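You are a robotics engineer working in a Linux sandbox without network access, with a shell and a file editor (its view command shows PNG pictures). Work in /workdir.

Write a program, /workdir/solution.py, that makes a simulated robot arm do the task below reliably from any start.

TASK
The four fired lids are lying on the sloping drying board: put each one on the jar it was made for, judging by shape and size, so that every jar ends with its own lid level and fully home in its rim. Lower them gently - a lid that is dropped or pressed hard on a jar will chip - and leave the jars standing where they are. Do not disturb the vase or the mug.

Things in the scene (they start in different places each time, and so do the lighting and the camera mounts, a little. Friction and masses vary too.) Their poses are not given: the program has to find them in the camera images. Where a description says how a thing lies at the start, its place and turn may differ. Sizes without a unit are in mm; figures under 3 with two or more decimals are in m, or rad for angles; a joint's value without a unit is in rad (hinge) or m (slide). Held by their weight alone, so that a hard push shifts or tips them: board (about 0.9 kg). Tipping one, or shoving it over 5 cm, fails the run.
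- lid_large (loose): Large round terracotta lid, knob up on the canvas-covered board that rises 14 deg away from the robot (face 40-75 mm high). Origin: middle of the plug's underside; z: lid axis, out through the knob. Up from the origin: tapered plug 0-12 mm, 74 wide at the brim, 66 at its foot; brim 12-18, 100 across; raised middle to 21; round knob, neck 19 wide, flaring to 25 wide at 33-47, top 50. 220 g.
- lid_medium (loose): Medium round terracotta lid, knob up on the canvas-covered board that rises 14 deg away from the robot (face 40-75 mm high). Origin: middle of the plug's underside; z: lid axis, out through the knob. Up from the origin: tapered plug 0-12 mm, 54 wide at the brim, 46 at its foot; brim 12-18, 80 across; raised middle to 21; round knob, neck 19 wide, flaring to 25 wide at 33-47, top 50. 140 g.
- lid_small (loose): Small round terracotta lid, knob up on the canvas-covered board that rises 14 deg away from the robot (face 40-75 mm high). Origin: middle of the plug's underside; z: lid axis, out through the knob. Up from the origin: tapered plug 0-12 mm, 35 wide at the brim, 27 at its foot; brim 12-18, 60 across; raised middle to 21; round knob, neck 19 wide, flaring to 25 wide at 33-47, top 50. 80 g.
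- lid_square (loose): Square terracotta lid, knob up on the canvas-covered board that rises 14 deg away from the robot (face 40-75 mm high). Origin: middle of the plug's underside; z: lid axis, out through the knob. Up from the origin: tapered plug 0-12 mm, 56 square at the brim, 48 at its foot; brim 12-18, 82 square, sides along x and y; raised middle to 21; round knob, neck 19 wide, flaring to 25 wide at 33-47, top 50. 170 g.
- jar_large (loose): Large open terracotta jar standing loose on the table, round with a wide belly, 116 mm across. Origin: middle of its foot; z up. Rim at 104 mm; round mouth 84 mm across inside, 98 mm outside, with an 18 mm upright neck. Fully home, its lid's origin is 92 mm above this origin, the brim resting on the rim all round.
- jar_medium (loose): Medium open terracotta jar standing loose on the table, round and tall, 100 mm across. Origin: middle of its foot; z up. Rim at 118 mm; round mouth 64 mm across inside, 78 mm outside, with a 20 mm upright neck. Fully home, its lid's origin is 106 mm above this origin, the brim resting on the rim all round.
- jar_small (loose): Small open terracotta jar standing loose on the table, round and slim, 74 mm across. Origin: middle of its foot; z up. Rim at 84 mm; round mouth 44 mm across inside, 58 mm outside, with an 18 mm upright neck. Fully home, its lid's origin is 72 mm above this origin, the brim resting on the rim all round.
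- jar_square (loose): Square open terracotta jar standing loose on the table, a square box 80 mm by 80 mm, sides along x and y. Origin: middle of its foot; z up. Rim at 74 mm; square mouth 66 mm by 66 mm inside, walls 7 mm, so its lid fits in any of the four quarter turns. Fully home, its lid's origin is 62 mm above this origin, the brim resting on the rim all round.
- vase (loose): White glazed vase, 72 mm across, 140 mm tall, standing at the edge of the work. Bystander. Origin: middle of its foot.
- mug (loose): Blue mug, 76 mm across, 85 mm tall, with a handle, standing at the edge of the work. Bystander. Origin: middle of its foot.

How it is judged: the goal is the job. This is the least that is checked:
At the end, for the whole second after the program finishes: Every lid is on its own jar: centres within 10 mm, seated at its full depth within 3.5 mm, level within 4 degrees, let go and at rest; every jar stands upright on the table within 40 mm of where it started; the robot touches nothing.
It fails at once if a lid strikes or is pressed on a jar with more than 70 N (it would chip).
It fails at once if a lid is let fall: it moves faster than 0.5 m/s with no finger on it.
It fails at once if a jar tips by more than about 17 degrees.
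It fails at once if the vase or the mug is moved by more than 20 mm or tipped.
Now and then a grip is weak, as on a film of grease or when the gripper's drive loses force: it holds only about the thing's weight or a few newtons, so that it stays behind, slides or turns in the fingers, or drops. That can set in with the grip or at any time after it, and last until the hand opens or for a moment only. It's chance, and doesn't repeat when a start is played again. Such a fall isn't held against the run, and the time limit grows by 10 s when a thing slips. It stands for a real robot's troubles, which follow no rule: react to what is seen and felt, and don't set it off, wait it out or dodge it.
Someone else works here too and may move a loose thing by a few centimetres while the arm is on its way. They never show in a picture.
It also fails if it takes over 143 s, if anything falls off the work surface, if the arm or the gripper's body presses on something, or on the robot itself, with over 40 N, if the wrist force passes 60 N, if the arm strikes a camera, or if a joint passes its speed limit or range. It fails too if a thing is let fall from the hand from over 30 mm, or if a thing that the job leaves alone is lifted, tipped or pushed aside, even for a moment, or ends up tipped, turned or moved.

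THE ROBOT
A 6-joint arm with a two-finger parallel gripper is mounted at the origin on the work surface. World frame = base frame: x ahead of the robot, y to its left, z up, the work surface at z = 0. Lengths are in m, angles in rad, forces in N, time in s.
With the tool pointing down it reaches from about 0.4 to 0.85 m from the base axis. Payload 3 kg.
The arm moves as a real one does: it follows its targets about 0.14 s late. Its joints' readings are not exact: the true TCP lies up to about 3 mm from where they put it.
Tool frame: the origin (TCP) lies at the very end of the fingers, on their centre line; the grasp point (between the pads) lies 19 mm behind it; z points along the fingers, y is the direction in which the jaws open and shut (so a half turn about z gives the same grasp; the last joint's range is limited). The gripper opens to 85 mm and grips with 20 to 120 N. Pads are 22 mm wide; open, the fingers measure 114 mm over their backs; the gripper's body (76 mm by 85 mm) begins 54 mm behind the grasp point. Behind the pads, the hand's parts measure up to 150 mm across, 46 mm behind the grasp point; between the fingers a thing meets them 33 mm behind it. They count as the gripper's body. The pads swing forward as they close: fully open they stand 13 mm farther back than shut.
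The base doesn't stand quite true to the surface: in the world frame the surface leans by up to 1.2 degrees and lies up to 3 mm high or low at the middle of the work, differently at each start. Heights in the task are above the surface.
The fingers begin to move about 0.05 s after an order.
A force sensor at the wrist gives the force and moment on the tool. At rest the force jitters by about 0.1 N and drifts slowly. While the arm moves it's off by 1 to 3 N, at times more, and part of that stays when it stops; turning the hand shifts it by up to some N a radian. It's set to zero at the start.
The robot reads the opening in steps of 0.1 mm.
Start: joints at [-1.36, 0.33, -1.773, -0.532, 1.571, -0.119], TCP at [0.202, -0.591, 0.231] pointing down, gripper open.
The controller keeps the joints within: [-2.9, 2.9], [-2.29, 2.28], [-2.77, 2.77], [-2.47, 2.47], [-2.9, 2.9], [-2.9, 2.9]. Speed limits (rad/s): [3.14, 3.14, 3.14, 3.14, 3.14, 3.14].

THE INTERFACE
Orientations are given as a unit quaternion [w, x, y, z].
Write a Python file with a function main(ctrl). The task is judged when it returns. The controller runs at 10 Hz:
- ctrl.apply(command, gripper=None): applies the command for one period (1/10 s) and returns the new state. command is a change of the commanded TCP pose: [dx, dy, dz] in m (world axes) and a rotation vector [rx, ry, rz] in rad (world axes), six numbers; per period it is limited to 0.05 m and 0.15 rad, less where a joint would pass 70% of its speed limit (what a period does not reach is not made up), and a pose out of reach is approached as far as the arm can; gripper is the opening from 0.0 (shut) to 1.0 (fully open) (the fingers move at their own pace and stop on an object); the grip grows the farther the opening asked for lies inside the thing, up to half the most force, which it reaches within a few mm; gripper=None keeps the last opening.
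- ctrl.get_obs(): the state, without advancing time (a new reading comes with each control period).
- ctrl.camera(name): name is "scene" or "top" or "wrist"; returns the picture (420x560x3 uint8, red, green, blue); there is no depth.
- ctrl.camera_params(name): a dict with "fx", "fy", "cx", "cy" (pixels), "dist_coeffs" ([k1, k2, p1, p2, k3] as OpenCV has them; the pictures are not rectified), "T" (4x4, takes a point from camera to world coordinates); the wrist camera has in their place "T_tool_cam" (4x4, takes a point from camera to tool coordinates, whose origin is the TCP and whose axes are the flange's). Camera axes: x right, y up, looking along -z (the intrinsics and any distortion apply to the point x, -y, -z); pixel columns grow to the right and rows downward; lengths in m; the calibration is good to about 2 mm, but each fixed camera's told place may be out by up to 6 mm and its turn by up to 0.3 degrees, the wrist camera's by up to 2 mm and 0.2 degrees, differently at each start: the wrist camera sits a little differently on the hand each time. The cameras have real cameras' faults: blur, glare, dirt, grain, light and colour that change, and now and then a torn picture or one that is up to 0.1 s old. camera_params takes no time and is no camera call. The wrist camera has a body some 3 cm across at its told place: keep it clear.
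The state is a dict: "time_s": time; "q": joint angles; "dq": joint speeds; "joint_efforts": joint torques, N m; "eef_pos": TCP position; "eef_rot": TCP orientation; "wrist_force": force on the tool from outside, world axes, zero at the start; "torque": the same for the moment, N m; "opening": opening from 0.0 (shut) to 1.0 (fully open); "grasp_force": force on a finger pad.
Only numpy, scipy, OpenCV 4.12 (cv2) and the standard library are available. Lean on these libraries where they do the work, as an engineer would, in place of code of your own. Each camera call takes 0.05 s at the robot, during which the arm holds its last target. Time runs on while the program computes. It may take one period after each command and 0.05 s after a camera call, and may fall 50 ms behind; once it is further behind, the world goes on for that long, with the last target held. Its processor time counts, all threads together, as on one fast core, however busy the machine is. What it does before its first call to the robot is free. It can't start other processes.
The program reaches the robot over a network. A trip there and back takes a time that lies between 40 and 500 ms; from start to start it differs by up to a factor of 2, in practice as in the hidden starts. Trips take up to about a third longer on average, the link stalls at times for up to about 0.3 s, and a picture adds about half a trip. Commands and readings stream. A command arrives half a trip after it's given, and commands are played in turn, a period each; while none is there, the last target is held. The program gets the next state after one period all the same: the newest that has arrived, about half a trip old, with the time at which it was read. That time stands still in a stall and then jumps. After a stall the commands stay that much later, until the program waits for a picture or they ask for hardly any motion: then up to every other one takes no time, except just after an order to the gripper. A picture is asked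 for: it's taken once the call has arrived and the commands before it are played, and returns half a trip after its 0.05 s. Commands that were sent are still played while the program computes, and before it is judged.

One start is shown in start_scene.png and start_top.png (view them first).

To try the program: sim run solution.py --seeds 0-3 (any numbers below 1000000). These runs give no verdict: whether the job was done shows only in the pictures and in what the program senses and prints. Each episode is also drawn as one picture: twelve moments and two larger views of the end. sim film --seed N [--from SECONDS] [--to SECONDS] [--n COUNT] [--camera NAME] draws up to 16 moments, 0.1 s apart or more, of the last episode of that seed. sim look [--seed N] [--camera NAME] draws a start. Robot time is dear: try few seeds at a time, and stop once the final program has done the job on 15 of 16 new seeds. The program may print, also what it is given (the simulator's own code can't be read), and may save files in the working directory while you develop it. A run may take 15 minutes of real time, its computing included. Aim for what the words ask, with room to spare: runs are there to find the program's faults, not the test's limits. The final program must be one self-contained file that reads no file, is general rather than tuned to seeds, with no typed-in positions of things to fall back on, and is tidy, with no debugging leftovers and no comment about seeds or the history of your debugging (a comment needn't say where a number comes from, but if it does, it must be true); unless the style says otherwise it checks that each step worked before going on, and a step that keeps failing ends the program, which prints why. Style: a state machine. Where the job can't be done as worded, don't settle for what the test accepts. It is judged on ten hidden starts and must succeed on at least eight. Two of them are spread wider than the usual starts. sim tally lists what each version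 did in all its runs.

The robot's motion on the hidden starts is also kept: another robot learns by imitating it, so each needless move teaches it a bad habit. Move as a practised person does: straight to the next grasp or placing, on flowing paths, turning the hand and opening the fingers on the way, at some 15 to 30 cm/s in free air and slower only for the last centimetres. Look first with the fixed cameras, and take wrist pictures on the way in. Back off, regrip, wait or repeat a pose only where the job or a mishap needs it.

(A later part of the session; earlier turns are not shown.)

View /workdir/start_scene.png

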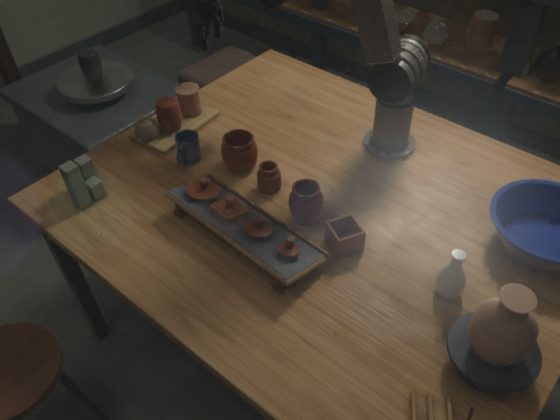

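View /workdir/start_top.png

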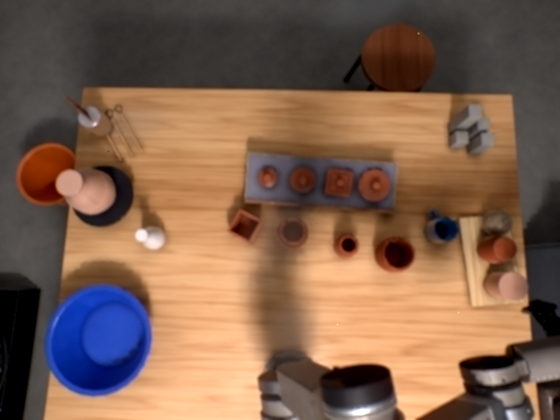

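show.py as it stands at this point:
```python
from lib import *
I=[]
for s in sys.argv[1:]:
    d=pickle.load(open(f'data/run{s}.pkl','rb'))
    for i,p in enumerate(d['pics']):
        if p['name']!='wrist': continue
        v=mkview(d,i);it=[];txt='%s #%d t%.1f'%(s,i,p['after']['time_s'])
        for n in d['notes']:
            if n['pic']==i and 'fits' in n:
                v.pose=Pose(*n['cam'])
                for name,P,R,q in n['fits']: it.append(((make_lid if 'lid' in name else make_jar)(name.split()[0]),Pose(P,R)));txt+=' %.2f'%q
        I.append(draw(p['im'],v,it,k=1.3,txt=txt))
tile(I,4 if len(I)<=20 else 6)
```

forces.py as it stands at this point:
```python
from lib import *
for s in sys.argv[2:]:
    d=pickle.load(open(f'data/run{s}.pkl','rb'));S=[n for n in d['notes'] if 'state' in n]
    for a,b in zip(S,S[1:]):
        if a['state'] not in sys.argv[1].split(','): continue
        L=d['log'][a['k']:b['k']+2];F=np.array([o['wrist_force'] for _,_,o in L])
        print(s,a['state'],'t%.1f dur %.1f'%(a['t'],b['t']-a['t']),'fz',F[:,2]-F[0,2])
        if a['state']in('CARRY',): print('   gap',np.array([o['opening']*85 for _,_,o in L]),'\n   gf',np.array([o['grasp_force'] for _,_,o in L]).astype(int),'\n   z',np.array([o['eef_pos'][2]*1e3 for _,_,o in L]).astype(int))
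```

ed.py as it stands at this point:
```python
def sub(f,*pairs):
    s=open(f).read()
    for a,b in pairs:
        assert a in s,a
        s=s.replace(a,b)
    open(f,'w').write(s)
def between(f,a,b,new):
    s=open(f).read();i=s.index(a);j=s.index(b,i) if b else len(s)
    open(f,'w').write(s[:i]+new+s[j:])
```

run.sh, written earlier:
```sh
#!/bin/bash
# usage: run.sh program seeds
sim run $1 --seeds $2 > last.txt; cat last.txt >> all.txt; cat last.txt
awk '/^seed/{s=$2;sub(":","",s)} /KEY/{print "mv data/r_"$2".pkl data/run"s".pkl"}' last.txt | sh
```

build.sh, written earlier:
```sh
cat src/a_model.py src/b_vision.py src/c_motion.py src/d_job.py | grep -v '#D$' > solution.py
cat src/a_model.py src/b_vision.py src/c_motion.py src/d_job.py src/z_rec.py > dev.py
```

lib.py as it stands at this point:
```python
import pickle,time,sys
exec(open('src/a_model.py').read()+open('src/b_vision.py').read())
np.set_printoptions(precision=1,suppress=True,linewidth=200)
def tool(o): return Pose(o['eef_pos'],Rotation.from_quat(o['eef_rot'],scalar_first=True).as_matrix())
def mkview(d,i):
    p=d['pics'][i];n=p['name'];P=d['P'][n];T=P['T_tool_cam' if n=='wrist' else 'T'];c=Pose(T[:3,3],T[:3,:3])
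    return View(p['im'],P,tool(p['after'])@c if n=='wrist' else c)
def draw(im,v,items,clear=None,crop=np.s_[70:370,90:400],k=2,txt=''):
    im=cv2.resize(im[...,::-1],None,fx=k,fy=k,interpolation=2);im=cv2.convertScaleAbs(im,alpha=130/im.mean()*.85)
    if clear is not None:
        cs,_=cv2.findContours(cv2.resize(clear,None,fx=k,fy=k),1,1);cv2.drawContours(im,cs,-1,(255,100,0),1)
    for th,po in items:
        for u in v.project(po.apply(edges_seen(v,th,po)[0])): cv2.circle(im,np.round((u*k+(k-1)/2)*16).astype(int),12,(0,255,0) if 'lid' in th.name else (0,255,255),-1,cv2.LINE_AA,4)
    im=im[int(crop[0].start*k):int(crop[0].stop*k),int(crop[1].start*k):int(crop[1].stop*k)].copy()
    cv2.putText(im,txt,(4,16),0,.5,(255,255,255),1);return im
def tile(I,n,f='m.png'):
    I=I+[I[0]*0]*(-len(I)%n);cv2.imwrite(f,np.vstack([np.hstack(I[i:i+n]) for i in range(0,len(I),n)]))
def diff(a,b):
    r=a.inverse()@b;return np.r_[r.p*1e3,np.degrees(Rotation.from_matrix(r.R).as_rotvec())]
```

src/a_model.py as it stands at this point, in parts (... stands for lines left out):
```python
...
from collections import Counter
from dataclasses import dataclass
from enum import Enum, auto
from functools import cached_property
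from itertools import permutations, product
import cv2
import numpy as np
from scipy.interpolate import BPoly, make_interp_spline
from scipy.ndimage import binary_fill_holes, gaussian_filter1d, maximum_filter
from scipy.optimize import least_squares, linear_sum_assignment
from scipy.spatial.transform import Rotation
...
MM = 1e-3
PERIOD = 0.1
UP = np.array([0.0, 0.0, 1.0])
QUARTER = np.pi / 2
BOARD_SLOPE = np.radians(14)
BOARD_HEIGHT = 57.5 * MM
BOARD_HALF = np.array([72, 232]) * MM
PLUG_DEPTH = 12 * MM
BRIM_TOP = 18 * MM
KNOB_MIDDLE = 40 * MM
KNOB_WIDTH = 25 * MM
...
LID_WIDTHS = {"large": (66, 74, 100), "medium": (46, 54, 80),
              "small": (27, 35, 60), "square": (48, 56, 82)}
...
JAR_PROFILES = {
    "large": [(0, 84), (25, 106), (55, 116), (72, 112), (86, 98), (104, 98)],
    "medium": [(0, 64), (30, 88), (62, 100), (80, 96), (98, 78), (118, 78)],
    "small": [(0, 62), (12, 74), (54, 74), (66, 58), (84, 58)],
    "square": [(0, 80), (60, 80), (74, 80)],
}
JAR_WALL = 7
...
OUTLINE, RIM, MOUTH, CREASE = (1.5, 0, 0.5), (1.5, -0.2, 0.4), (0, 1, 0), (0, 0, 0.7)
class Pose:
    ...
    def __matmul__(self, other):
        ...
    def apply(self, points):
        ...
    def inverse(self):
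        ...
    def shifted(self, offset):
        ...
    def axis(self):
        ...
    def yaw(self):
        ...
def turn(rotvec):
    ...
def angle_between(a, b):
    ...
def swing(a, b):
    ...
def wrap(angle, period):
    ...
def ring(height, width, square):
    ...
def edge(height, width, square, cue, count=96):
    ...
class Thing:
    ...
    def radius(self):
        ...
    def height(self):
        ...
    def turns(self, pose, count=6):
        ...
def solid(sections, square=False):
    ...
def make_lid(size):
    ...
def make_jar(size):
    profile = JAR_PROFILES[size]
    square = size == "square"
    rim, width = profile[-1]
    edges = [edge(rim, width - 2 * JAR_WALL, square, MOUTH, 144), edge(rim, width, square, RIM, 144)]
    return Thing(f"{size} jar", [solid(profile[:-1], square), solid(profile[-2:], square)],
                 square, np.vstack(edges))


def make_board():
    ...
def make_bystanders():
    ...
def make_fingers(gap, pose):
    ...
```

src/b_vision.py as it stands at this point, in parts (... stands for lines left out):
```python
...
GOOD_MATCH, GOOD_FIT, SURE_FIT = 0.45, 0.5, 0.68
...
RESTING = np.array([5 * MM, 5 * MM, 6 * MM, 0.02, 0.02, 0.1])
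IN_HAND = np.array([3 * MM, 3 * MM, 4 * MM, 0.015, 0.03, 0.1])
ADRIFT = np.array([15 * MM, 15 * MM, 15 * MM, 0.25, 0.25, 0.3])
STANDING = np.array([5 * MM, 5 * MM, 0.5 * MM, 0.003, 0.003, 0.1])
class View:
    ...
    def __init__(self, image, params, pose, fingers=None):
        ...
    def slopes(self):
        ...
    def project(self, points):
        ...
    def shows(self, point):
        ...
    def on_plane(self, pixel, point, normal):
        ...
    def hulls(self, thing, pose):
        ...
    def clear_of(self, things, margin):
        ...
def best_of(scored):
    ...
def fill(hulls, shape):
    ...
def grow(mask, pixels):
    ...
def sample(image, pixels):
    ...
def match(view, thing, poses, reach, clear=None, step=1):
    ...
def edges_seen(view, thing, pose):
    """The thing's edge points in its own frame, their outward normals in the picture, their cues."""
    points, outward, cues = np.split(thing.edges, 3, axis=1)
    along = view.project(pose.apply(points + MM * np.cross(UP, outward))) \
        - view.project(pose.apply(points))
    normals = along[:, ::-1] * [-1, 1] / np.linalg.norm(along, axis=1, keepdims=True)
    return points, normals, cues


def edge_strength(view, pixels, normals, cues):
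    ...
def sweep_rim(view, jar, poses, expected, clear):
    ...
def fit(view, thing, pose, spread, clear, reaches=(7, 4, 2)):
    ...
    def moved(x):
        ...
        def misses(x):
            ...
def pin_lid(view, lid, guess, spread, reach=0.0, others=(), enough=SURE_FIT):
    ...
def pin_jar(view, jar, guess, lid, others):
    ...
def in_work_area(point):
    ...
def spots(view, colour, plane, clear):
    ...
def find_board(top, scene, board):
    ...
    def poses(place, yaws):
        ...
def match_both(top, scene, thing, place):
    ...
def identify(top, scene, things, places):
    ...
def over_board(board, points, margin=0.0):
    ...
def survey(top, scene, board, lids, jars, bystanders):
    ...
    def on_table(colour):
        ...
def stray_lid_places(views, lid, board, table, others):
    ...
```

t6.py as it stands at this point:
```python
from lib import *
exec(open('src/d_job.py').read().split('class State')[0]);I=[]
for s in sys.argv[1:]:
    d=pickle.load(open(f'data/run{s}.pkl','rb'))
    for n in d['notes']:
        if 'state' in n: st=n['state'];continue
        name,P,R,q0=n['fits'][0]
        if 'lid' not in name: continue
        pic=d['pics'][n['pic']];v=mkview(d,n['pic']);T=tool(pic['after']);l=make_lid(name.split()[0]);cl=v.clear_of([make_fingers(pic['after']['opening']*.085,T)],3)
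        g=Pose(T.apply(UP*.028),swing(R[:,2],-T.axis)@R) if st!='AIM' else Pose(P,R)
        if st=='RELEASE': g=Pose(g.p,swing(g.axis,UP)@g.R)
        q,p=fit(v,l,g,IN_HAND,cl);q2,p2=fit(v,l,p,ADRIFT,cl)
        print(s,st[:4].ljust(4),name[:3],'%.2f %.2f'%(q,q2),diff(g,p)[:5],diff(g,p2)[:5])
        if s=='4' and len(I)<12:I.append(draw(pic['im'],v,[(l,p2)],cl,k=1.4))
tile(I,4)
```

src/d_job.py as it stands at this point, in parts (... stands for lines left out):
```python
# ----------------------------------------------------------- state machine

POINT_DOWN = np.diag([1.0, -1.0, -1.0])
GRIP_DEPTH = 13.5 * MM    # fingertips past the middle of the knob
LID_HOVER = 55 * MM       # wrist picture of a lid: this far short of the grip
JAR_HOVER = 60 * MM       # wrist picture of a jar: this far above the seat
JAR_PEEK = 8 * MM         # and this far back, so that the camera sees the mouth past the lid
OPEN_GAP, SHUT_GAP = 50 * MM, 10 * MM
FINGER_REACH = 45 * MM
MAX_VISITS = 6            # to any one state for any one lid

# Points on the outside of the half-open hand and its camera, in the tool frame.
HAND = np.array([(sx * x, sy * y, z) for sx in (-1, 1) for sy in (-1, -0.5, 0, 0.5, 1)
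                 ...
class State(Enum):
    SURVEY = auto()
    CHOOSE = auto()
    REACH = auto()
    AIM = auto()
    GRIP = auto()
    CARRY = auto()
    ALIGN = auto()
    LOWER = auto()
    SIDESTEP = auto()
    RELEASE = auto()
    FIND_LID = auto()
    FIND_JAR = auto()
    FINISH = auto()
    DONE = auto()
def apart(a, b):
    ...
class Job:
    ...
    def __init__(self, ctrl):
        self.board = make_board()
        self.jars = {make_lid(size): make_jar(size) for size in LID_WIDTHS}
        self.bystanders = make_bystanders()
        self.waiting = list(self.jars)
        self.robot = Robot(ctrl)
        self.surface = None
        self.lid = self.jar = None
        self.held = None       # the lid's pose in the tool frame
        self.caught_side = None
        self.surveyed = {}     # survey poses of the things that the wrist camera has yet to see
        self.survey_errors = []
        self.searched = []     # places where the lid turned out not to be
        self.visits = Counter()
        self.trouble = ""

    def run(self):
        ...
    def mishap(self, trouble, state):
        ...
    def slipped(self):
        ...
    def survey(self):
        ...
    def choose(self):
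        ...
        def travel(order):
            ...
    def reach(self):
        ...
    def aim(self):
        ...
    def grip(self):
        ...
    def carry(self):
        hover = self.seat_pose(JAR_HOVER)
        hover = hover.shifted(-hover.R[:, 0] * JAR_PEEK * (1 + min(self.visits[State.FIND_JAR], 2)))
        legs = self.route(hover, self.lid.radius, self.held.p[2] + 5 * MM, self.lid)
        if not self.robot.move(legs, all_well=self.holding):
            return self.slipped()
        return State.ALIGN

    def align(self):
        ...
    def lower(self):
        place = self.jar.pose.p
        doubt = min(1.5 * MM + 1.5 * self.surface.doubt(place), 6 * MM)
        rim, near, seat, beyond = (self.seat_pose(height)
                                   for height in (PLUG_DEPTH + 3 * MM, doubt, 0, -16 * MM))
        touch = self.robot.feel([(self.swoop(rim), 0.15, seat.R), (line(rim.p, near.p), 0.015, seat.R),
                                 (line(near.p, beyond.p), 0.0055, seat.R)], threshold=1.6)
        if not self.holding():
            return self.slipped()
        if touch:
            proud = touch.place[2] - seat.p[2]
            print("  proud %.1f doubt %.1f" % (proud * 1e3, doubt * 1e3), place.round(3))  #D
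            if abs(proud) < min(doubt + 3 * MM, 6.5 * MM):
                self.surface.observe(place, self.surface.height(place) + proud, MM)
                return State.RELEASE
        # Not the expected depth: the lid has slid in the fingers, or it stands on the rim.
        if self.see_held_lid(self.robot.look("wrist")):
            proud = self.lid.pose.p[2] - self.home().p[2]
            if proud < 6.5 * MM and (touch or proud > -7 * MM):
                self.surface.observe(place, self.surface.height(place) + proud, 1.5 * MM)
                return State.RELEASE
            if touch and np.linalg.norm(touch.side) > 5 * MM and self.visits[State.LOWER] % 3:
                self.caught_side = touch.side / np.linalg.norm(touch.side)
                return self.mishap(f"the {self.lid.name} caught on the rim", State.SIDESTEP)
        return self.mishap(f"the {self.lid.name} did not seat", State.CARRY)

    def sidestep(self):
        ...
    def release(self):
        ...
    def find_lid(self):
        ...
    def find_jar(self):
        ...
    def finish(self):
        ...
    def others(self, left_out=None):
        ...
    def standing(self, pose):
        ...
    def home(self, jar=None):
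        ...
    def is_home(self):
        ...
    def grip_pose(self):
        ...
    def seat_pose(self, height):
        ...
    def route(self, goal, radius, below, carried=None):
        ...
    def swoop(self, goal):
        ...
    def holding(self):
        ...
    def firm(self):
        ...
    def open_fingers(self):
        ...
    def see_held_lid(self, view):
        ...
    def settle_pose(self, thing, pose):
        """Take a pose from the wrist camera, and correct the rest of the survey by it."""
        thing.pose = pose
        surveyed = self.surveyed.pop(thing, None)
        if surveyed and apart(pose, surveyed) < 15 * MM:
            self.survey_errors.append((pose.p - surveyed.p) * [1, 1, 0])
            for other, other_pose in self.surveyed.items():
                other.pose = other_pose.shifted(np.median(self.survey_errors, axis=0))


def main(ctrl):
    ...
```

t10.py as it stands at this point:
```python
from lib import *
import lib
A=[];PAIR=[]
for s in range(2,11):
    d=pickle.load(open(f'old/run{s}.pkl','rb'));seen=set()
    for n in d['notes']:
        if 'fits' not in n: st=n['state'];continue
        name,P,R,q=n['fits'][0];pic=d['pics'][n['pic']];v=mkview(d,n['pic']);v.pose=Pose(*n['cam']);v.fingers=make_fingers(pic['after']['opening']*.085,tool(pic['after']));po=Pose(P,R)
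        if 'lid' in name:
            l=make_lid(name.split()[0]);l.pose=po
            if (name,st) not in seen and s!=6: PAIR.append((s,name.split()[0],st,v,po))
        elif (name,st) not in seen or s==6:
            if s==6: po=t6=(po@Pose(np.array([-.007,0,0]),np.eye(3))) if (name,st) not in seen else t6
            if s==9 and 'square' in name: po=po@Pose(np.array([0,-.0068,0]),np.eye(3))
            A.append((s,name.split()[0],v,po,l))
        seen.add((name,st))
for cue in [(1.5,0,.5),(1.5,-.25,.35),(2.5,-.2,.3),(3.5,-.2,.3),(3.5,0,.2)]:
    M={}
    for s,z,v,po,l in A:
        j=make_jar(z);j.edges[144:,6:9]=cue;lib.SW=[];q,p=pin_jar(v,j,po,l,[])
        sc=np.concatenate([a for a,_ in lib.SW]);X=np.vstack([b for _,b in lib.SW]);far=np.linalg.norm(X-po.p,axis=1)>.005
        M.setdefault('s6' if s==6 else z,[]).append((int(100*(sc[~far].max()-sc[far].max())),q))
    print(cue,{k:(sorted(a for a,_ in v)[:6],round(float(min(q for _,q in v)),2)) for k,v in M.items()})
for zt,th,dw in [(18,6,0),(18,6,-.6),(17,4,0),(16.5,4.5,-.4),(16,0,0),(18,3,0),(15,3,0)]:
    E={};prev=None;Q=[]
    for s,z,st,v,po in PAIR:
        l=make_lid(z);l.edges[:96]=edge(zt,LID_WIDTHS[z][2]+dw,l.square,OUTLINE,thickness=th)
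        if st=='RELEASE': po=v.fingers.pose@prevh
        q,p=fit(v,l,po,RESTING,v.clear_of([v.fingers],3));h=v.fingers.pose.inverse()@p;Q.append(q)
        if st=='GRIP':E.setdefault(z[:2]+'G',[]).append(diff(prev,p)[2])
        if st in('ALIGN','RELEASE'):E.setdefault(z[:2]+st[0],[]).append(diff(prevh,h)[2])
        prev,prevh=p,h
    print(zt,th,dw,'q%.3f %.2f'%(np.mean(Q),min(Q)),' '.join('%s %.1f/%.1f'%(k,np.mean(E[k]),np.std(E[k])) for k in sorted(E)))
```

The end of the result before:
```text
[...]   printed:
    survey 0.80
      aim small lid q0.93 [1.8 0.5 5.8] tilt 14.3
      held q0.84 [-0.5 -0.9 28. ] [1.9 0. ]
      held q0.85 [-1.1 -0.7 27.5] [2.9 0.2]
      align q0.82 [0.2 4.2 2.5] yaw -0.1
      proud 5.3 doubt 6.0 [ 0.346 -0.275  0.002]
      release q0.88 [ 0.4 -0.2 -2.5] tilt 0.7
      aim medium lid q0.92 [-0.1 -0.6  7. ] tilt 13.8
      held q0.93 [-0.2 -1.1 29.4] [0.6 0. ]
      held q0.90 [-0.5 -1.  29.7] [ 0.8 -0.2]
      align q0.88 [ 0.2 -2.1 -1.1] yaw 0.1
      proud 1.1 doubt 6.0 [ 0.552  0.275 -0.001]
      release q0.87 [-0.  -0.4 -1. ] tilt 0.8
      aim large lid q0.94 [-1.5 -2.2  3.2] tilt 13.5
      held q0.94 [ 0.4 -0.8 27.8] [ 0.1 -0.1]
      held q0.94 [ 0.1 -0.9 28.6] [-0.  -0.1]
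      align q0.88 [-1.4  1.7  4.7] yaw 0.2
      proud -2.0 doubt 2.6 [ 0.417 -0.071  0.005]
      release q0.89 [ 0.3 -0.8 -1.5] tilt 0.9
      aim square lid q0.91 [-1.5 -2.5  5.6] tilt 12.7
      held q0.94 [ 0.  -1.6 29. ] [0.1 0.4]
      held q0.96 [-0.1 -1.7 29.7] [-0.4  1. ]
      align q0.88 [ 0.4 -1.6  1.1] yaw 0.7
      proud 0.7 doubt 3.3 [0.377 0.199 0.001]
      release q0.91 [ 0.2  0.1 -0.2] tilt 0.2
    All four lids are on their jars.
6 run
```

```bash
cd /workdir; python3 show.py 15; python3 forces.py CARRY 6 | head -4; python3 forces.py CARRY 15 | sed -n 9,12p; python3 forces.py LOWER 15 16
```

View /workdir/m.png

```text
6 CARRY t5.3 dur 0.9 fz [ 0.  -3.5 -4.3 -3.8 -3.1 -3.4 -1.9 -1.6 -2.9 -2.7]
   gap [22.2 23.8 23.8 23.4 10.3 10.  10.  10.  10.  19.6] 
   gf [58 17 13  6  0  0  0  0  0  0] 
   z [ 87  87  91 101 117 137 158 172 180 183]
15 CARRY t22.5 dur 1.8 fz [ 0.  -0.  -4.1 -3.8 -4.3 -4.7 -5.1 -5.  -4.1 -4.  -2.7 -2.4 -4.2 -3.6 -4.7 -3.3 -4.3 -2.9 -5.1 -4.1]
   gap [22.4 22.4 23.8 22.3 22.3 22.3 22.3 22.3 22.3 22.3 22.3 22.3 22.3 22.3 22.3 22.3 22.3 22.3 22.3 22.3] 
   gf [58 58 18 59 59 59 59 59 59 59 59 59 59 59 59 59 59 59 59 59] 
   z [ 85  85  89 101 113 125 137 147 158 167 176 183 190 196 201 205 206 204 198 196]
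15 LOWER t8.4 dur 1.4 fz [ 0.   0.3  0.5  0.2 -0.6 -0.1 -0.7 -0.2 -0.3 -0.2  2.4  8.2  9.   9.9]
15 LOWER t10.1 dur 1.9 fz [ 0.   0.7  0.2  0.5 -0.1  0.5  0.4  0.4  0.5  0.4  0.7  0.6  0.2  0.5  0.7  0.7  0.4  2.7  5.6  5.9  2.9]
15 LOWER t17.4 dur 1.8 fz [ 0.   0.4  0.4  0.7  0.9  0.1 -0.8 -0.3 -0.1  0.1 -0.2  0.2  0.2  0.   0.3  4.7  8.3  8.2  0.9]
15 LOWER t24.6 dur 3.1 fz [ 0.   1.6  1.   1.1 -0.1 -0.3  0.2  0.5  0.5  0.   0.   0.2  0.2  0.4  0.3  0.2  0.3  0.4  0.5  0.5  0.4  0.5  0.3  0.3  0.5  0.5  0.4  0.6  0.3  2.2  3.6  8.5  1.7]
15 LOWER t33.5 dur 2.8 fz [ 0.   0.2  0.2 -0.  -0.2 -0.8 -0.2 -0.1  0.1  0.1 -0.2  0.   0.2 -0.2 -0.1 -0.2  0.1 -0.2  0.1  0.1  0.  -0.   0.  -0.2  0.4  2.1  6.  10.5 10. ]
16 LOWER t7.3 dur 1.7 fz [ 0.   0.6  0.8  0.4 -0.5 -0.6 -0.2 -0.5  0.4  0.3  0.2  0.1  0.5  0.1  2.3  5.3  6.4  1.1]
16 LOWER t15.6 dur 2.4 fz [ 0.   0.2  0.6  0.1  0.2  0.2 -1.  -0.  -0.2  0.  -0.   0.1  0.  -0.2 -0.2 -0.  -0.   0.1  0.2 -0.1 -0.1  0.6  2.9  6.5  7.7  1.8]
16 LOWER t23.8 dur 2.5 fz [ 0.   0.6  0.3  0.4  0.3 -0.6 -1.  -0.1  0.1  0.2  0.1 -0.   0.2  0.2 -0.   0.1  0.1  0.1  0.  -0.   0.   0.1 -0.2  2.4 10.9 10.9  2.1]
16 LOWER t32.5 dur 2.2 fz [ 0.   0.8  0.1  0.2  0.3 -0.5 -0.8 -0.2 -0.4  0.2 -0.2  0.2 -0.1 -0.   0.1 -0.3 -0.1  0.1  0.1  1.8  7.9 12.1  1.6]
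```

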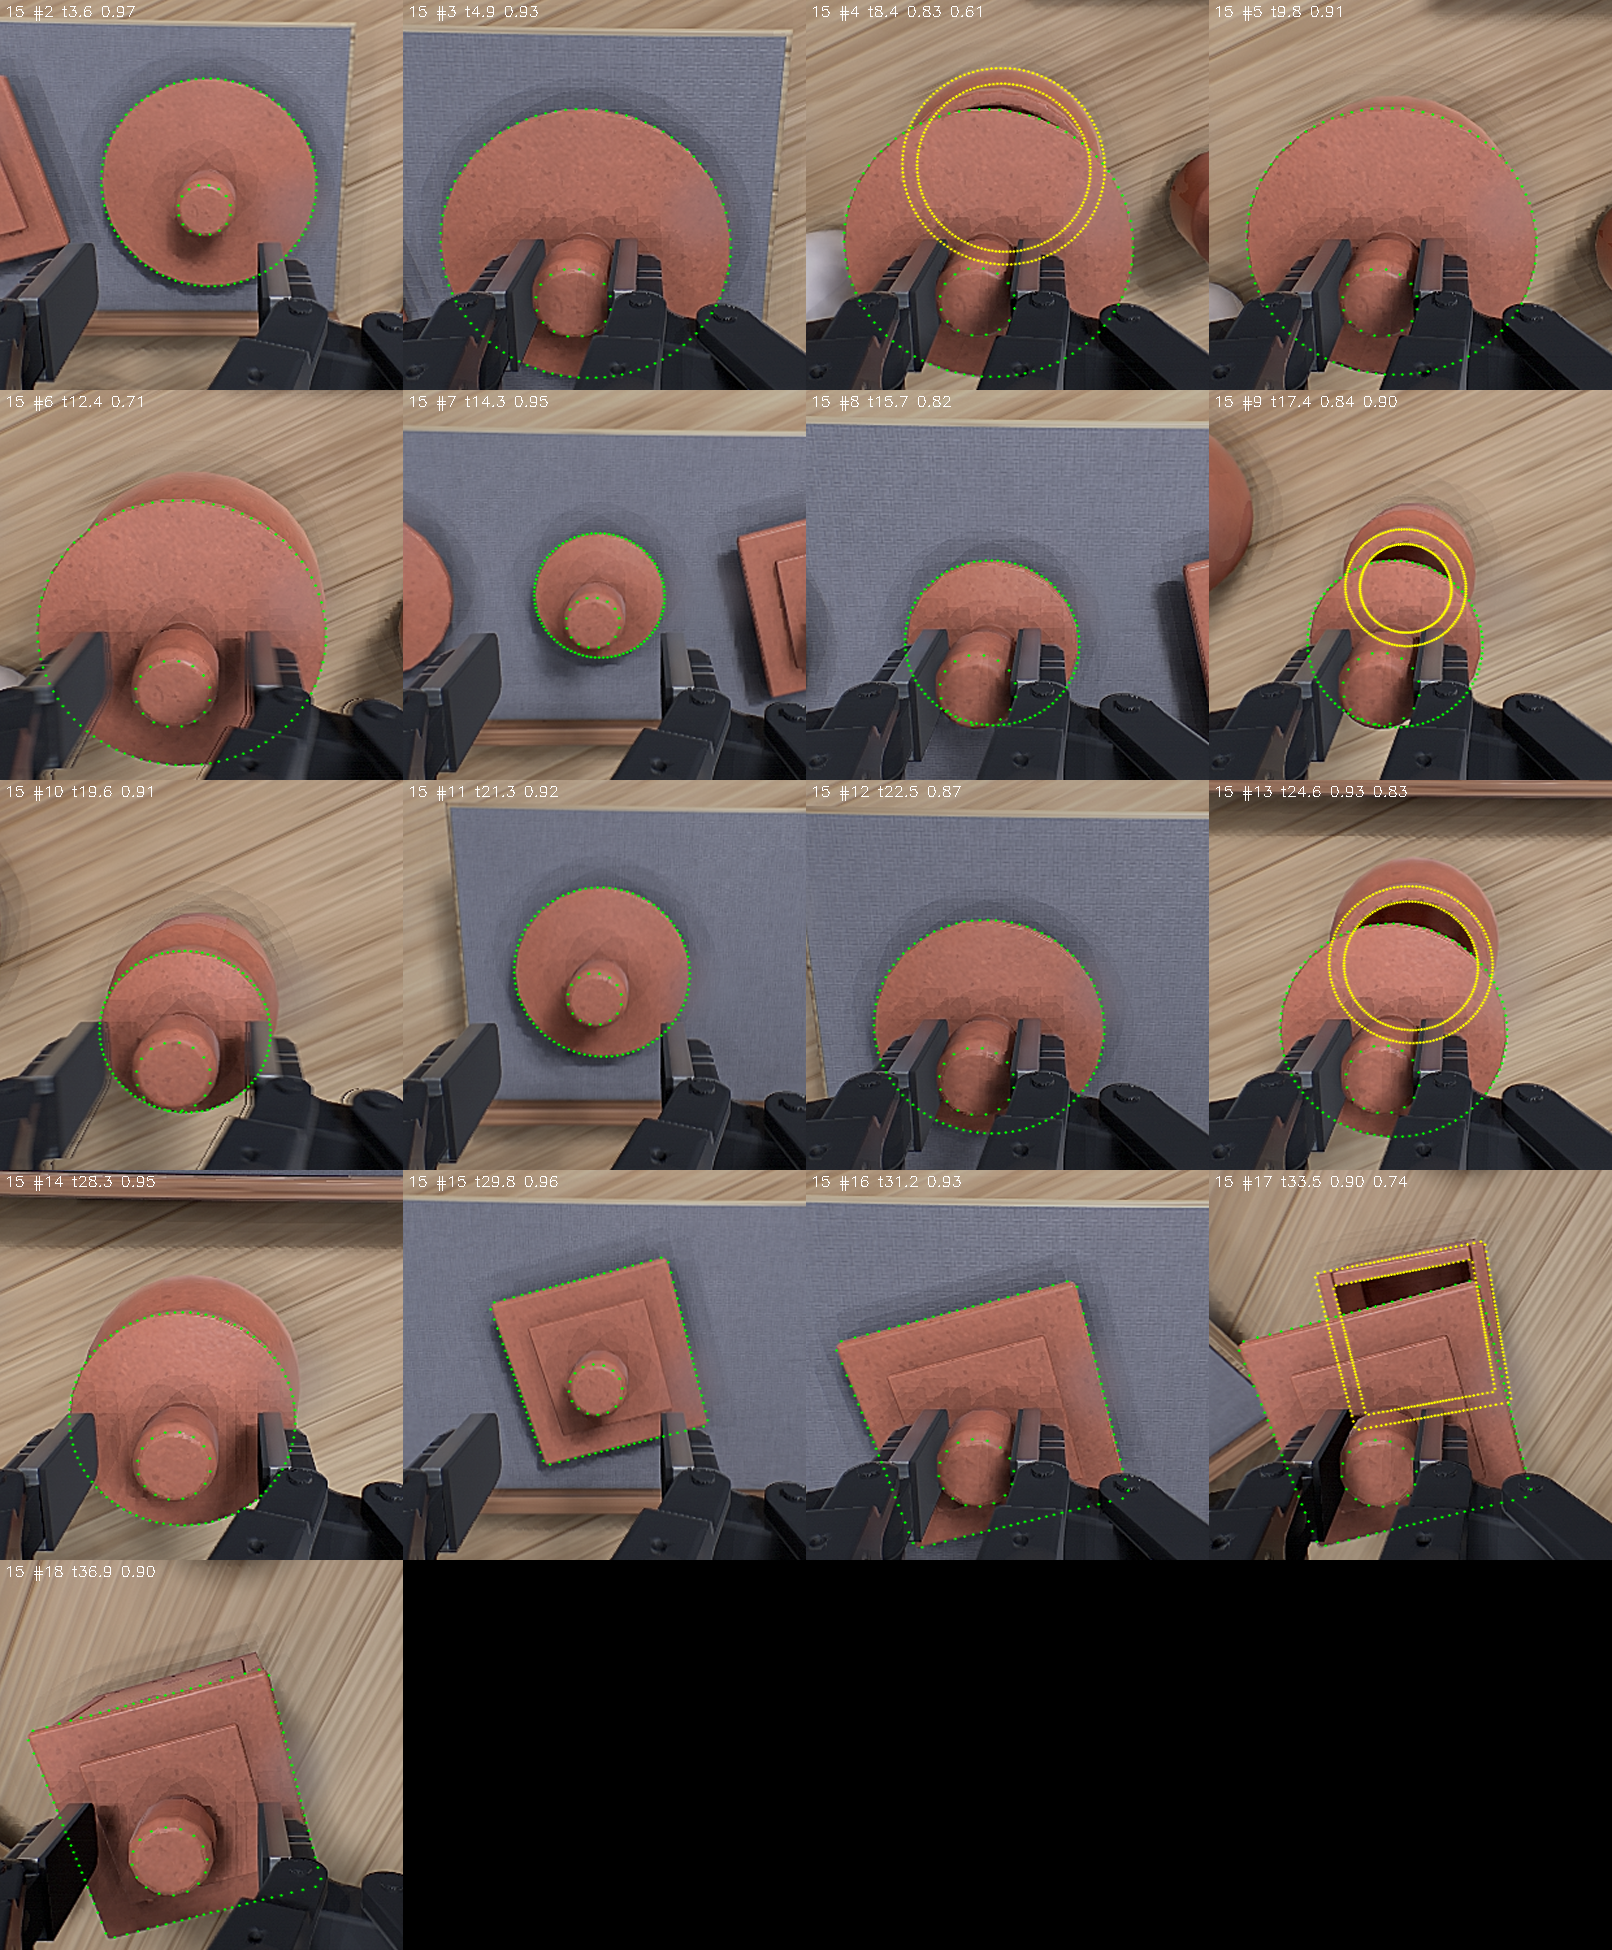

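```bash
cd /workdir; cp data/run1[1-6].pkl old/; python3 - <<'E'
from ed import *
sub('src/a_model.py',("square, RIM, 144)]\n","""square, RIM, 144)]
    if not square:
        belly = max(reversed(profile), key=lambda section: section[1])
        edges.append(edge(*belly, square, RIM, 72))
"""))
sub('src/b_vision.py',("    points, outward, cues = np.split(thing.edges, 3, axis=1)\n","""    points, _, cues = np.split(thing.edges, 3, axis=1)
    sight = pose.inverse().apply(view.pose.p) - points
    at_top = points + sight * (thing.height - points[:, 2:]) / sight[:, 2:]
    behind_knob = np.all(cues == OUTLINE, axis=1) & (np.hypot(*at_top.T[:2]) < KNOB_WIDTH / 2 + 2 * MM)
    points, outward, cues = np.split(thing.edges[~behind_knob], 3, axis=1)
"""))
sub('src/d_job.py',("JAR_PEEK = 8 * MM         # and this far back, so that the camera sees the mouth past the lid","JAR_PEEK = 0.3            # and this share of the lid's radius back, to see the mouth past the lid"),
("        hover = hover.shifted(-hover.R[:, 0] * JAR_PEEK * (1 + min(self.visits[State.FIND_JAR], 2)))","        peek = JAR_PEEK * self.lid.radius + 8 * MM * min(self.visits[State.FIND_JAR], 3)\n        hover = hover.shifted(-hover.R[:, 0] * peek)"),
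("self.survey_errors = []","self.survey_errors = [np.zeros(3)]"),("np.median(self.survey_errors","np.mean(self.survey_errors"),
("+ proud, MM)","+ proud, 1.5 * MM)"),("min(1.5 * MM + 1.5 * self.surface.doubt(place), 6 * MM)","min(1.5 * MM + 1.5 * self.surface.doubt(place), 6.5 * MM)"))
sub('lib.py',("open('src/b_vision.py').read())","open('src/b_vision.py').read().replace('        astray =','        SW.append((scores.copy(),pose.apply(shifts)))\\n        astray ='));SW=[]"))
sub('t10.py',("range(2,11)","range(2,17)"),("            A.append(","            if s==15 and 'large' in name: po=po.shifted(np.array([-.009,.003,0]))\n            A.append("),
("for cue in [(1.5,0,.5),(1.5,-.25,.35),(2.5,-.2,.3),(3.5,-.2,.3),(3.5,0,.2)]:","for cue in (288,999):"),("j.edges[144:,6:9]=cue","j.edges=j.edges[:cue]"),
("[(18,6,0),(18,6,-.6),(17,4,0),(16.5,4.5,-.4),(16,0,0),(18,3,0),(15,3,0)]","[(16,0,0),(17.5,0,0),(15,0,0)]"),(",thickness=th",""),
("        prev,prevh=p,h","        if st=='ALIGN':E.setdefault(z[:2]+'T',[]).append(np.degrees(h.axis[0]))\n        prev,prevh=p,h"),
("        M.setdefault(","        if cue==999 and np.linalg.norm(p.p-po.p)>.0012: print(s,z,diff(po,p)[:2])\n        M.setdefault("))
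E
sh build.sh; OMP_NUM_THREADS=1 python3 t10.py
```

```text
288 {'large': ([-7, 2, 4, 5, 6, 7], 0.64), 'medium': ([15, 15, 16, 17, 20, 20], 0.81), 'small': ([14, 17, 18, 18, 19, 19], 0.8), 'square': ([4, 6, 7, 7, 7, 8], 0.68), 's6': ([-11, -5, -4, -3, -2, 6], 0.55)}
6 square [ 7.5 -0.7]
6 square [ 7.6 -0.4]
6 square [ 7.7 -0.6]
6 square [ 1.2 -0.4]
6 square [ 7.3 -1.1]
14 large [ 1.5 -1.3]
15 large [1.2 4.7]
999 {'large': ([1, 6, 8, 9, 11, 12], 0.72), 'medium': ([19, 21, 21, 22, 24, 24], 0.82), 'small': ([17, 19, 20, 21, 23, 23], 0.62), 'square': ([4, 6, 7, 7, 7, 8], 0.68), 's6': ([-11, -5, -4, -3, -2, 6], 0.55)}
16 0 0 q0.915 0.68 laA 2.5/1.1 laG -1.2/0.3 laR -2.1/1.2 laT -0.5/1.8 meA 0.9/1.0 meG -1.4/0.8 meR -1.3/0.8 meT -0.1/1.6 smA 1.5/1.5 smG -0.7/1.2 smR -3.3/2.2 smT 1.7/1.8 sqA 2.3/0.9 sqG -1.4/0.5 sqR -2.6/0.9 sqT -0.3/0.7
17.5 0 0 q0.897 0.48 laA 2.5/1.6 laG -0.6/0.9 laR -1.7/1.3 laT -0.9/1.4 meA 1.2/2.5 meG -0.6/1.0 meR -1.6/1.8 meT -0.5/1.6 smA 1.8/2.0 smG -0.3/1.6 smR -3.4/2.5 smT 1.7/1.9 sqA 2.3/1.0 sqG -1.3/0.5 sqR -2.5/1.0 sqT -0.6/0.7
15 0 0 q0.909 0.68 laA 2.5/1.2 laG -1.3/0.3 laR -2.2/1.2 laT -0.2/1.8 meA 1.0/1.0 meG -1.7/1.0 meR -1.4/1.0 meT 0.2/1.7 smA 1.3/1.4 smG -1.3/1.1 smR -2.7/2.1 smT 1.8/1.8 sqA 2.2/1.0 sqG -1.3/0.5 sqR -2.7/1.0 sqT -0.1/0.6
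```

```bash
cd /workdir; cat > src/y_stage.py <<'E'


class Staged(Job):
    done=set()
    def once(s,k):
        k=(k,len(s.waiting))
        if k in s.done: return False
        s.done.add(k);return True
    def fake(s,th,d):
        print('STAGE moved',th.name,d);th.pose=th.pose.shifted(np.array(d))
        if th in s.surveyed: s.surveyed[th]=s.surveyed[th].shifted(np.array(d))
    def reach(s):
        if MODE=='move' and s.once('l'): s.fake(s.lid,s.board.pose.R@[(.03,.02,0),(-.03,0,0),(0,.035,0),(.02,-.03,0)][len(s.waiting)-1])
        return super().reach()
    def away(s):
        r=s.robot;s.open_fingers();t=r.target;r.move([(line(t.p,np.append(t.p[:2],.19)),.2,t.R)]);return s.slipped()
    def carry(s):
        n=len(s.waiting)
        if MODE=='move' and s.once('j'): s.fake(s.jar,[(.04,0,0),(-.03,.02,0),(0,.04,0),(.025,-.03,0)][n-1])
        if MODE=='drop' and n%2==0 and s.once('t'):
            mid=(s.lid.pose.p+s.jar.pose.p)/2
            G=np.array([(x,y,0) for x in np.arange(.38,.7,.01) for y in np.arange(-.35,.35,.01)])
            G=G[(gaps(G,s.lid.radius,0,s.others(s.lid)).min(1)>.012)&(gaps(G,.06,0,s.others(s.lid)).min(1)>.003)&~over_board(s.board,G,s.lid.radius+.03)]
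            p=G[np.linalg.norm(G-mid,axis=1).argmin()];p[2]=s.surface.height(p)+s.held.p[2];R=s.seat_pose(0).R
            s.robot.move(s.route(Pose(p+UP*.15,R),s.lid.radius,.035,s.lid))
            s.robot.feel([(line(p+UP*.15,p+UP*.012),.15,R),(line(p+UP*.012,p-UP*.012),.007,R)],2)
            print('STAGE table',s.lid.name,p.round(3));return s.away()
        return super().carry()
    def lower(s):
        n=len(s.waiting)
        if MODE=='drop' and n%2==1 and s.once('a'):
            d=np.array([.013,.006,0] if n==1 else [-.004,-.015,0]);a,b=s.seat_pose(.02).shifted(d),s.seat_pose(0).shifted(d)
            s.robot.feel([(s.swoop(a),.1,a.R),(line(a.p,b.p),.008,a.R)],2);print('STAGE askew',s.lid.name);return s.away()
        return super().lower()
def main(ctrl): Staged(ctrl).run()
E
cat >> build.sh <<'E'
for m in move drop; do (cat src/a_model.py src/b_vision.py src/c_motion.py src/d_job.py; echo "MODE='$m'"; cat src/y_stage.py src/z_rec.py) > stage_$m.py; done
E
sh build.sh; ./run.sh stage_move.py 17 | grep -v -e KEY -e drawn; ./run.sh stage_drop.py 18-19 | grep -v -e KEY -e drawn
```

```text
seed 17: ran (41.72 s, 1.07 s of it while the program computed)
  peaks (forces smoothed over 0.04 s; joint_speed as a share of its limit): {'wrist_N': 13.21, 'joint_speed': 0.35}
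  printed:
    survey 0.84
    STAGE moved medium lid [ 0.02243546 -0.02780719  0.00483844]
      aim medium lid q0.96 [-17.2  22.4  -4.5] tilt 13.4
      held q0.92 [-0.4 -1.2 28.3] [0.1 0.3]
    STAGE moved medium jar (0.025, -0.03, 0)
      held q0.86 [-0.1 -1.5 28.2] [-1.1  0.6]
      align q0.87 [-22.   26.6   0.1] yaw -0.0
    8.1 s: the medium jar has moved
      held q0.88 [-0.3 -1.4 28.7] [-0.8  0.5]
      align q0.82 [-0.   1.1  0.3] yaw 0.1
      proud 2.9 doubt 6.5 [0.39  0.208 0.   ]
      release q0.80 [ 1.4 -0.   1.3] tilt 0.8
    11.5 s: the medium lid is home
    STAGE moved square lid [-0.0036585   0.03480827  0.        ]
      aim square lid q0.95 [  8.4 -36.5   5.6] tilt 13.5
      held q0.97 [-0.5 -0.6 28.7] [0.2 0.2]
    STAGE moved square jar (0, 0.04, 0)
      held q0.98 [-0.8 -0.8 29.5] [-0.4 -0.2]
      align q0.67 [  4.  -45.   -0.6] yaw -0.8
    17.0 s: the square jar has moved
      held q0.90 [-0.9 -0.6 29.5] [-0.5 -0.5]
      align q0.74 [-0.4 -0.3  0.7] yaw 0.2
      proud -1.7 doubt 4.6 [ 0.407 -0.144  0.   ]
      release q0.87 [ 0.6 -0.2 -0.9] tilt 1.9
    21.2 s: the square lid is home
    STAGE moved small lid [-0.02894941 -0.00304271 -0.00725766]
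      aim small lid q0.96 [32.2  1.   7.8] tilt 14.5
      held q0.92 [-0.5 -0.6 28.3] [0.3 0.1]
    STAGE moved small jar (-0.03, 0.02, 0)
      held q0.90 [-0.5 -0.6 28.7] [-0.3  0.1]
      align q0.83 [ 34.5 -25.    1.7] yaw 0.4
    26.6 s: the small jar has moved
      held q0.82 [-0.6 -0.8 29. ] [-0.9 -0.1]
      align q0.77 [-0.9  0.7 -0.5] yaw -0.1
      proud -1.1 doubt 2.9 [0.453 0.069 0.001]
      release q0.82 [ 0.5 -0.2 -1.6] tilt 0.9
    30.3 s: the small lid is home
    STAGE moved large lid [0.02685884 0.02293314 0.00725766]
      aim large lid q0.94 [-23.1 -25.3  -4. ] tilt 13.4
      held q0.93 [ 0.7 -0.9 29. ] [-0.2  0.1]
    STAGE moved large jar (0.04, 0, 0)
      held q0.94 [ 0.7 -0.9 29.7] [-0.6  0.1]
      align q0.00 [-30.9  -0.   -3.1] yaw 0.0
    35.4 s: the large jar is not where it was expected
      findjar 0.88 [-26.5   1.2   0. ]
      held q0.88 [ 0.5 -1.  29.8] [-0.7  0. ]
      align q0.77 [-11.   -4.7  -3.3] yaw -0.0
      proud -2.8 doubt 4.6 [ 0.346 -0.316 -0.003]
      release q0.80 [ 0.3 -0.5 -0.8] tilt 0.6
    39.8 s: the large lid is home
    All four lids are on their jars.
1 run
seed 18: ran (83.63 s, 9.68 s of it while the program computed)
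  peaks (forces smoothed over 0.04 s; joint_speed as a share of its limit): {'wrist_N': 40.89, 'joint_speed': 0.7}
  printed:
    survey 0.75
      aim medium lid q0.90 [-1.7 -3.   5. ] tilt 13.4
      held q0.94 [ 1.5 -0.7 29.3] [-0.3  0.2]
    STAGE table medium lid [0.47 0.16 0.03]
    11.9 s: the medium lid slipped out
      find [(0, [0.551, -0.093, 0.042]), (0, [0.646, -0.097, 0.066]), (1.12, [0.471, 0.16, 0.001]), (1.09, [0.471, 0.158, 0.001]), (0.19, [0.597, 0.129, 0.052]), (0.64, [0.479, 0.166, 0.001]), (0.93, [0.478, 0.162, 0.001]), (0.0, [0.397, -0.167, 0.094]), (0.0, [0.448, 0.287, 0.106]), (0.0, [0.455, 0.054, 0.073]), (0.0, [0.516, -0.351, 0.064])]
      aim medium lid q0.95 [1.2 0.1 4.2] tilt 1.6
      held q0.98 [ 0.4  0.5 30.9] [-0.1 -0.5]
      held q0.94 [ 0.3  0.4 31.4] [-0.3 -0.8]
      align q0.88 [-7.4 -0.5  0.3] yaw 0.0
      proud 0.5 doubt 6.5 [0.441 0.286 0.   ]
      release q0.95 [ 0.3 -0.1 -0.6] tilt 1.2
    20.8 s: the medium lid is home
      aim small lid q0.89 [-3.6 -0.8  2.7] tilt 13.7
      held q0.92 [ 0.2 -0.3 27.4] [-0.8 -0.1]
      held q0.88 [-0.6 -0.7 28.6] [-1.1 -0.2]
      align q0.84 [ 0.6 -1.3  1.2] yaw 1.0
    STAGE askew small lid
    28.9 s: the small lid slipped out
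      find [(0, [0.551, -0.09, 0.043]), (0, [0.551, 0.279, 0.001]), (0.03, [0.683, 0.269, 0.001]), (0, [0.689, -0.121, 0.001]), (0, [0.545, 0.089, 0.001]), (0.39, [0.413, 0.045, 0.001]), (0, [0.558, 0.131, 0.001]), (0, [0.548, 0.08, 0.001]), (0.0, [0.393, -0.168, 0.093]), (0.25, [0.452, 0.052, 0.073]), (0.0, [0.513, -0.352, 0.064])]
      aim small lid q0.65 [  7.1  46.1 -10.6] tilt 22.3
      aim small lid q0.22 [20.7  5.9  2.3] tilt 22.1
    33.3 s: the small lid is not where it was expected
      find [(0, [0.551, -0.087, 0.043]), (0, [0.551, 0.282, 0.001]), (0, [0.575, 0.122, 0.048]), (0.02, [0.684, 0.267, 0.001]), (0, [0.689, -0.121, 0.001]), (0, [0.547, 0.087, 0.001]), (0.2, [0.485, 0.172, 0.001]), (0, [0.496, 0.075, 0.001]), (0.0, [0.393, -0.168, 0.093]), (0.25, [0.452, 0.052, 0.073]), (0.0, [0.513, -0.352, 0.064])]
      aim small lid q0.79 [-1.  -8.4 14.6] tilt 10.5
      held q0.87 [ 1.4  8.7 28.6] [ -3.8 -10.1]
      held q0.83 [ 0.1  8.2 31.8] [ -4.5 -10.1]
      align q0.75 [-0.4  0.1 -0.3] yaw 0.4
      proud 5.8 doubt 3.7 [0.451 0.052 0.001]
      release q0.88 [ 2.3  1.7 -4.1] tilt 1.0
    42.9 s: the small lid is home
      aim large lid q0.92 [-7.6 -2.4  1.9] tilt 13.4
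      held q0.96 [-1.3 -1.  27.4] [-0.6  0.6]
    STAGE table large lid [0.42  0.16  0.031]
    52.4 s: the large lid slipped out
      find [(0, [0.529, 0.09, 0.037]), (0, [0.558, 0.193, 0.044]), (1.06, [0.422, 0.16, 0.003]), (1.03, [0.421, 0.161, 0.003]), (0, [0.676, 0.278, 0.003]), (0, [0.667, -0.13, 0.003]), (0.58, [0.431, 0.171, 0.003]), (0.28, [0.435, 0.162, 0.003]), (0, [0.556, 0.032, 0.003]), (0.0, [0.392, -0.168, 0.098]), (0.0, [0.512, -0.352, 0.069])]
      aim large lid q0.97 [-2.7  1.3 -4.1] tilt 1.0
      held q1.00 [ 0.9 -0.4 25.5] [0.2 0. ]
      held q0.97 [ 0.9 -0.6 25.7] [-0.2  0.1]
      align q0.73 [-1.8 -4.6  6. ] yaw 0.0
      proud -7.3 doubt 4.8 [ 0.39  -0.173  0.006]
      held q0.96 [ 1.3 -0.8 25.8] [-1.1  0.1]
      release q0.86 [ 2.4  0.9 -1.7] tilt 1.8
    62.8 s: the large lid is home
      aim square lid q0.91 [2.9 1.4 4.2] tilt 12.6
      held q0.94 [-1.2 -0.7 27.1] [-1.   0.7]
      held q0.94 [-1.6 -0.9 28.2] [-1.3  0.7]
      align q0.88 [ 3.6 -1.2  0.8] yaw 0.6
    STAGE askew square lid
    71.7 s: the square lid slipped out
      find [(0.01, [0.578, -0.359, 0.001]), (0, [0.531, 0.088, 0.037]), (0, [0.679, 0.281, 0.001]), (0, [0.667, -0.134, 0.001]), (0, [0.498, 0.072, 0.001]), (0, [0.549, -0.328, 0.001]), (0.16, [0.394, -0.619, 0.001]), (0, [0.55, -0.129, 0.001]), (0.25, [0.516, -0.354, 0.063])]
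      aim square lid q0.82 [13.9  1.5 22.2] tilt 13.3
      aim square lid q0.78 [-2.7 -2.4  4. ] tilt 13.1
      held q0.84 [ 0.4  1.4 29.4] [-3.1  0.3]
      held q0.78 [-1.1 -0.6 33.8] [-2.8  0.2]
      align q0.88 [ 0.4 -0.7 -0.1] yaw -0.0
      proud 10.7 doubt 4.2 [ 0.516 -0.355  0.001]
      held q0.92 [-2.1 -1.5 40.1] [-3.6  0.4]
      release q0.93 [ 1.2  1.9 -2.2] tilt 0.3
    81.7 s: the square lid is home
    All four lids are on their jars.
seed 19: stopped at 91.67 s: the force at the wrist passed 60 N (91.67 s, 12.27 s of it while the program computed)
  peaks (forces smoothed over 0.04 s; joint_speed as a share of its limit): {'wrist_N': 60.44, 'joint_speed': 0.64}
  printed:
    survey 0.84
      aim small lid q0.90 [-2.  -4.1  0.5] tilt 13.7
      held q0.94 [ 0.  -1.1 28.3] [-1.  -0.5]
    STAGE table small lid [ 0.44  -0.03   0.028]
    12.5 s: the small lid slipped out
      find [(0, [0.098, 0.417, -0.0]), (0, [0.465, 0.334, -0.0]), (0, [0.496, -0.226, -0.0]), (0.84, [0.44, -0.03, -0.0]), (0, [0.135, -0.281, -0.0]), (0.13, [0.65, -0.037, -0.0]), (0.84, [0.44, -0.029, -0.0]), (0.13, [0.496, 0.073, -0.0]), (0, [0.505, 0.021, -0.0]), (0.0, [0.501, -0.273, 0.092]), (0.0, [0.421, -0.155, 0.106]), (0.0, [0.417, 0.078, 0.072]), (0.0, [0.366, 0.271, 0.062])]
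      aim small lid q0.95 [-1.   0.9 -3.9] tilt 0.6
      held q0.91 [ 1.9 -1.4 26.9] [-0.5  0.2]
      held q0.89 [ 2.1 -1.3 27.3] [-1.5 -0.4]
      align q0.85 [-1.9 -1.8 -0.2] yaw -12.0
      proud -2.9 doubt 4.8 [ 0.416  0.076 -0.   ]
      release q0.78 [ 0.8 -0.3 -1.4] tilt 1.6
    21.4 s: the small lid is home
      aim square lid q0.92 [ 0.2 -0.9  2.7] tilt 13.7
      held q0.96 [-0.4 -2.2 29. ] [-0.3  0.7]
      held q0.90 [-0.9 -2.3 30.3] [-0.9  1.1]
      align q0.87 [-1.3 -1.2 -1.7] yaw -1.0
    STAGE askew square lid
    29.0 s: the square lid slipped out
      find [(0, [0.115, 0.565, -0.002]), (0, [0.12, 0.606, -0.002]), (0, [0.179, 0.57, -0.002]), (0.32, [0.278, 0.217, -0.002]), (0, [0.656, -0.024, -0.002]), (0.02, [0.504, 0.601, -0.002]), (0.45, [0.285, 0.222, -0.002]), (0, [0.411, 0.249, -0.002]), (0, [0.458, 0.357, -0.002]), (0.0, [0.5, -0.274, 0.09]), (0.0, [0.42, -0.156, 0.104]), (0.25, [0.364, 0.269, 0.06])]
      aim square lid q0.59 [58.4 50.2 22.3] tilt 17.6
      aim square lid q0.77 [19.4 -2.4 29.2] tilt 7.2
      aim square lid q0.71 [  1.8 -19.   18.3] tilt 6.9
      held q0.74 [ 4.1  0.6 24. ] [-0.8  1.5]
      held q0.85 [-3.4 -5.2 14.3] [15.4  8.4]
      align q0.89 [-0.8 -3.1 -0.2] yaw 0.4
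      proud 23.5 doubt 5.0 [ 0.364  0.266 -0.002]
      held q0.90 [-4.1 -3.3 20.9] [4.8 0.2]
    45.1 s: the square lid caught on the rim
      proud 10.0 doubt 5.1 [ 0.358  0.269 -0.002]
      held q0.93 [-4.1 -2.8 23.1] [4.5 1.1]
    46.5 s: the square lid did not seat
      held q0.73 [-4.1 -4.2 23. ] [5.2 0.8]
      align q0.82 [ 5.6 -2.9 -0.1] yaw 0.4
      proud 3.8 doubt 5.0 [ 0.363  0.266 -0.002]
      release q0.85 [-0.6  3.8 -0.4] tilt 0.5
    49.4 s: the square lid is home
      aim medium lid q0.96 [ 0.1 -0.5 -1.3] tilt 13.7
      held q0.92 [ 0.2 -1.4 25.3] [-0.9 -0.2]
    STAGE table medium lid [ 0.43  -0.03   0.023]
    61.1 s: the medium lid slipped out
      find [(0, [0.425, 0.305, -0.002]), (0.06, [0.514, -0.213, -0.002]), (0, [0.162, -0.29, -0.002]), (0.87, [0.429, -0.027, -0.002]), (0, [0.507, 0.598, -0.002]), (0.86, [0.427, -0.027, -0.002]), (0, [0.491, 0.037, -0.002]), (0, [0.477, 0.113, -0.002]), (0.0, [0.5, -0.274, 0.088]), (0.0, [0.42, -0.156, 0.103])]
      aim medium lid q0.95 [-1.   1.2 -1.5] tilt 0.5
      held q0.97 [ 2.2 -1.4 25.9] [-0.9  0. ]
      held q0.94 [ 2.1 -1.4 26.5] [-1.3 -0.2]
      align q0.85 [-1.9 -1.9 -3.1] yaw 0.0
      proud -1.5 doubt 5.1 [ 0.418 -0.158 -0.003]
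      release q0.90 [-0.1  2.4 -1.1] tilt 0.5
    69.9 s: the medium lid is home
      aim large lid q0.96 [ 0.8 -0.7 -0. ] tilt 14.3
      held q0.93 [-0.1 -1.9 28.8] [-0.6  0.2]
      held q0.90 [-0.3 -2.  29.4] [-0.8  0.5]
      align q0.82 [-2.  -3.3 -5.4] yaw -0.0
    STAGE askew large lid
    77.9 s: the large lid slipped out
      find [(0, [0.642, -0.372, -0.005]), (0.03, [0.513, -0.218, -0.005]), (0, [0.473, 0.08, -0.005]), (0, [0.441, 0.557, -0.005]), (0, [0.646, -0.022, -0.005]), (0, [0.622, 0.347, -0.005]), (0, [0.458, -0.186, -0.005]), (0, [0.473, -0.083, -0.005]), (0.25, [0.498, -0.278, 0.087])]
      aim large lid q0.76 [15.   5.1 16.6] tilt 12.8
      aim large lid q0.80 [-0.9 -2.2  5.6] tilt 16.8
      held q0.89 [-1.3 -2.3 27.8] [ 6.4 -7.2]
      held q0.68 [-1.6 -2.9 29.3] [ 6.8 -6.7]
      align q0.85 [ 0.4  1.3 -0.1] yaw 0.0
      proud 20.7 doubt 4.0 [ 0.498 -0.277 -0.005]
      held q0.68 [-4.  -1.8 32.3] [ 8.  -6.9]
    85.7 s: the large lid caught on the rim
      proud 15.7 doubt 3.9 [ 0.498 -0.27  -0.005]
      held q0.73 [-4.1 -0.9 30.4] [ 6.8 -6.9]
    86.8 s: the large lid did not seat
      held q0.71 [-2.8 -2.4 29.3] [ 7.9 -6.8]
      align q0.86 [-0.3 -6.9  0.1] yaw -0.0
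      proud 21.1 doubt 4.0 [ 0.498 -0.277 -0.005]
      held q0.92 [ 5.3  0.  26.7] [ 0.1 24.5]
    88.7 s: the large lid caught on the rim
      proud 23.1 doubt 3.9 [ 0.497 -0.27  -0.005]
      held q0.75 [ 12.9 -11.6  19.8] [27.8 32.4]
    90.1 s: the large lid caught on the rim
2 run
```

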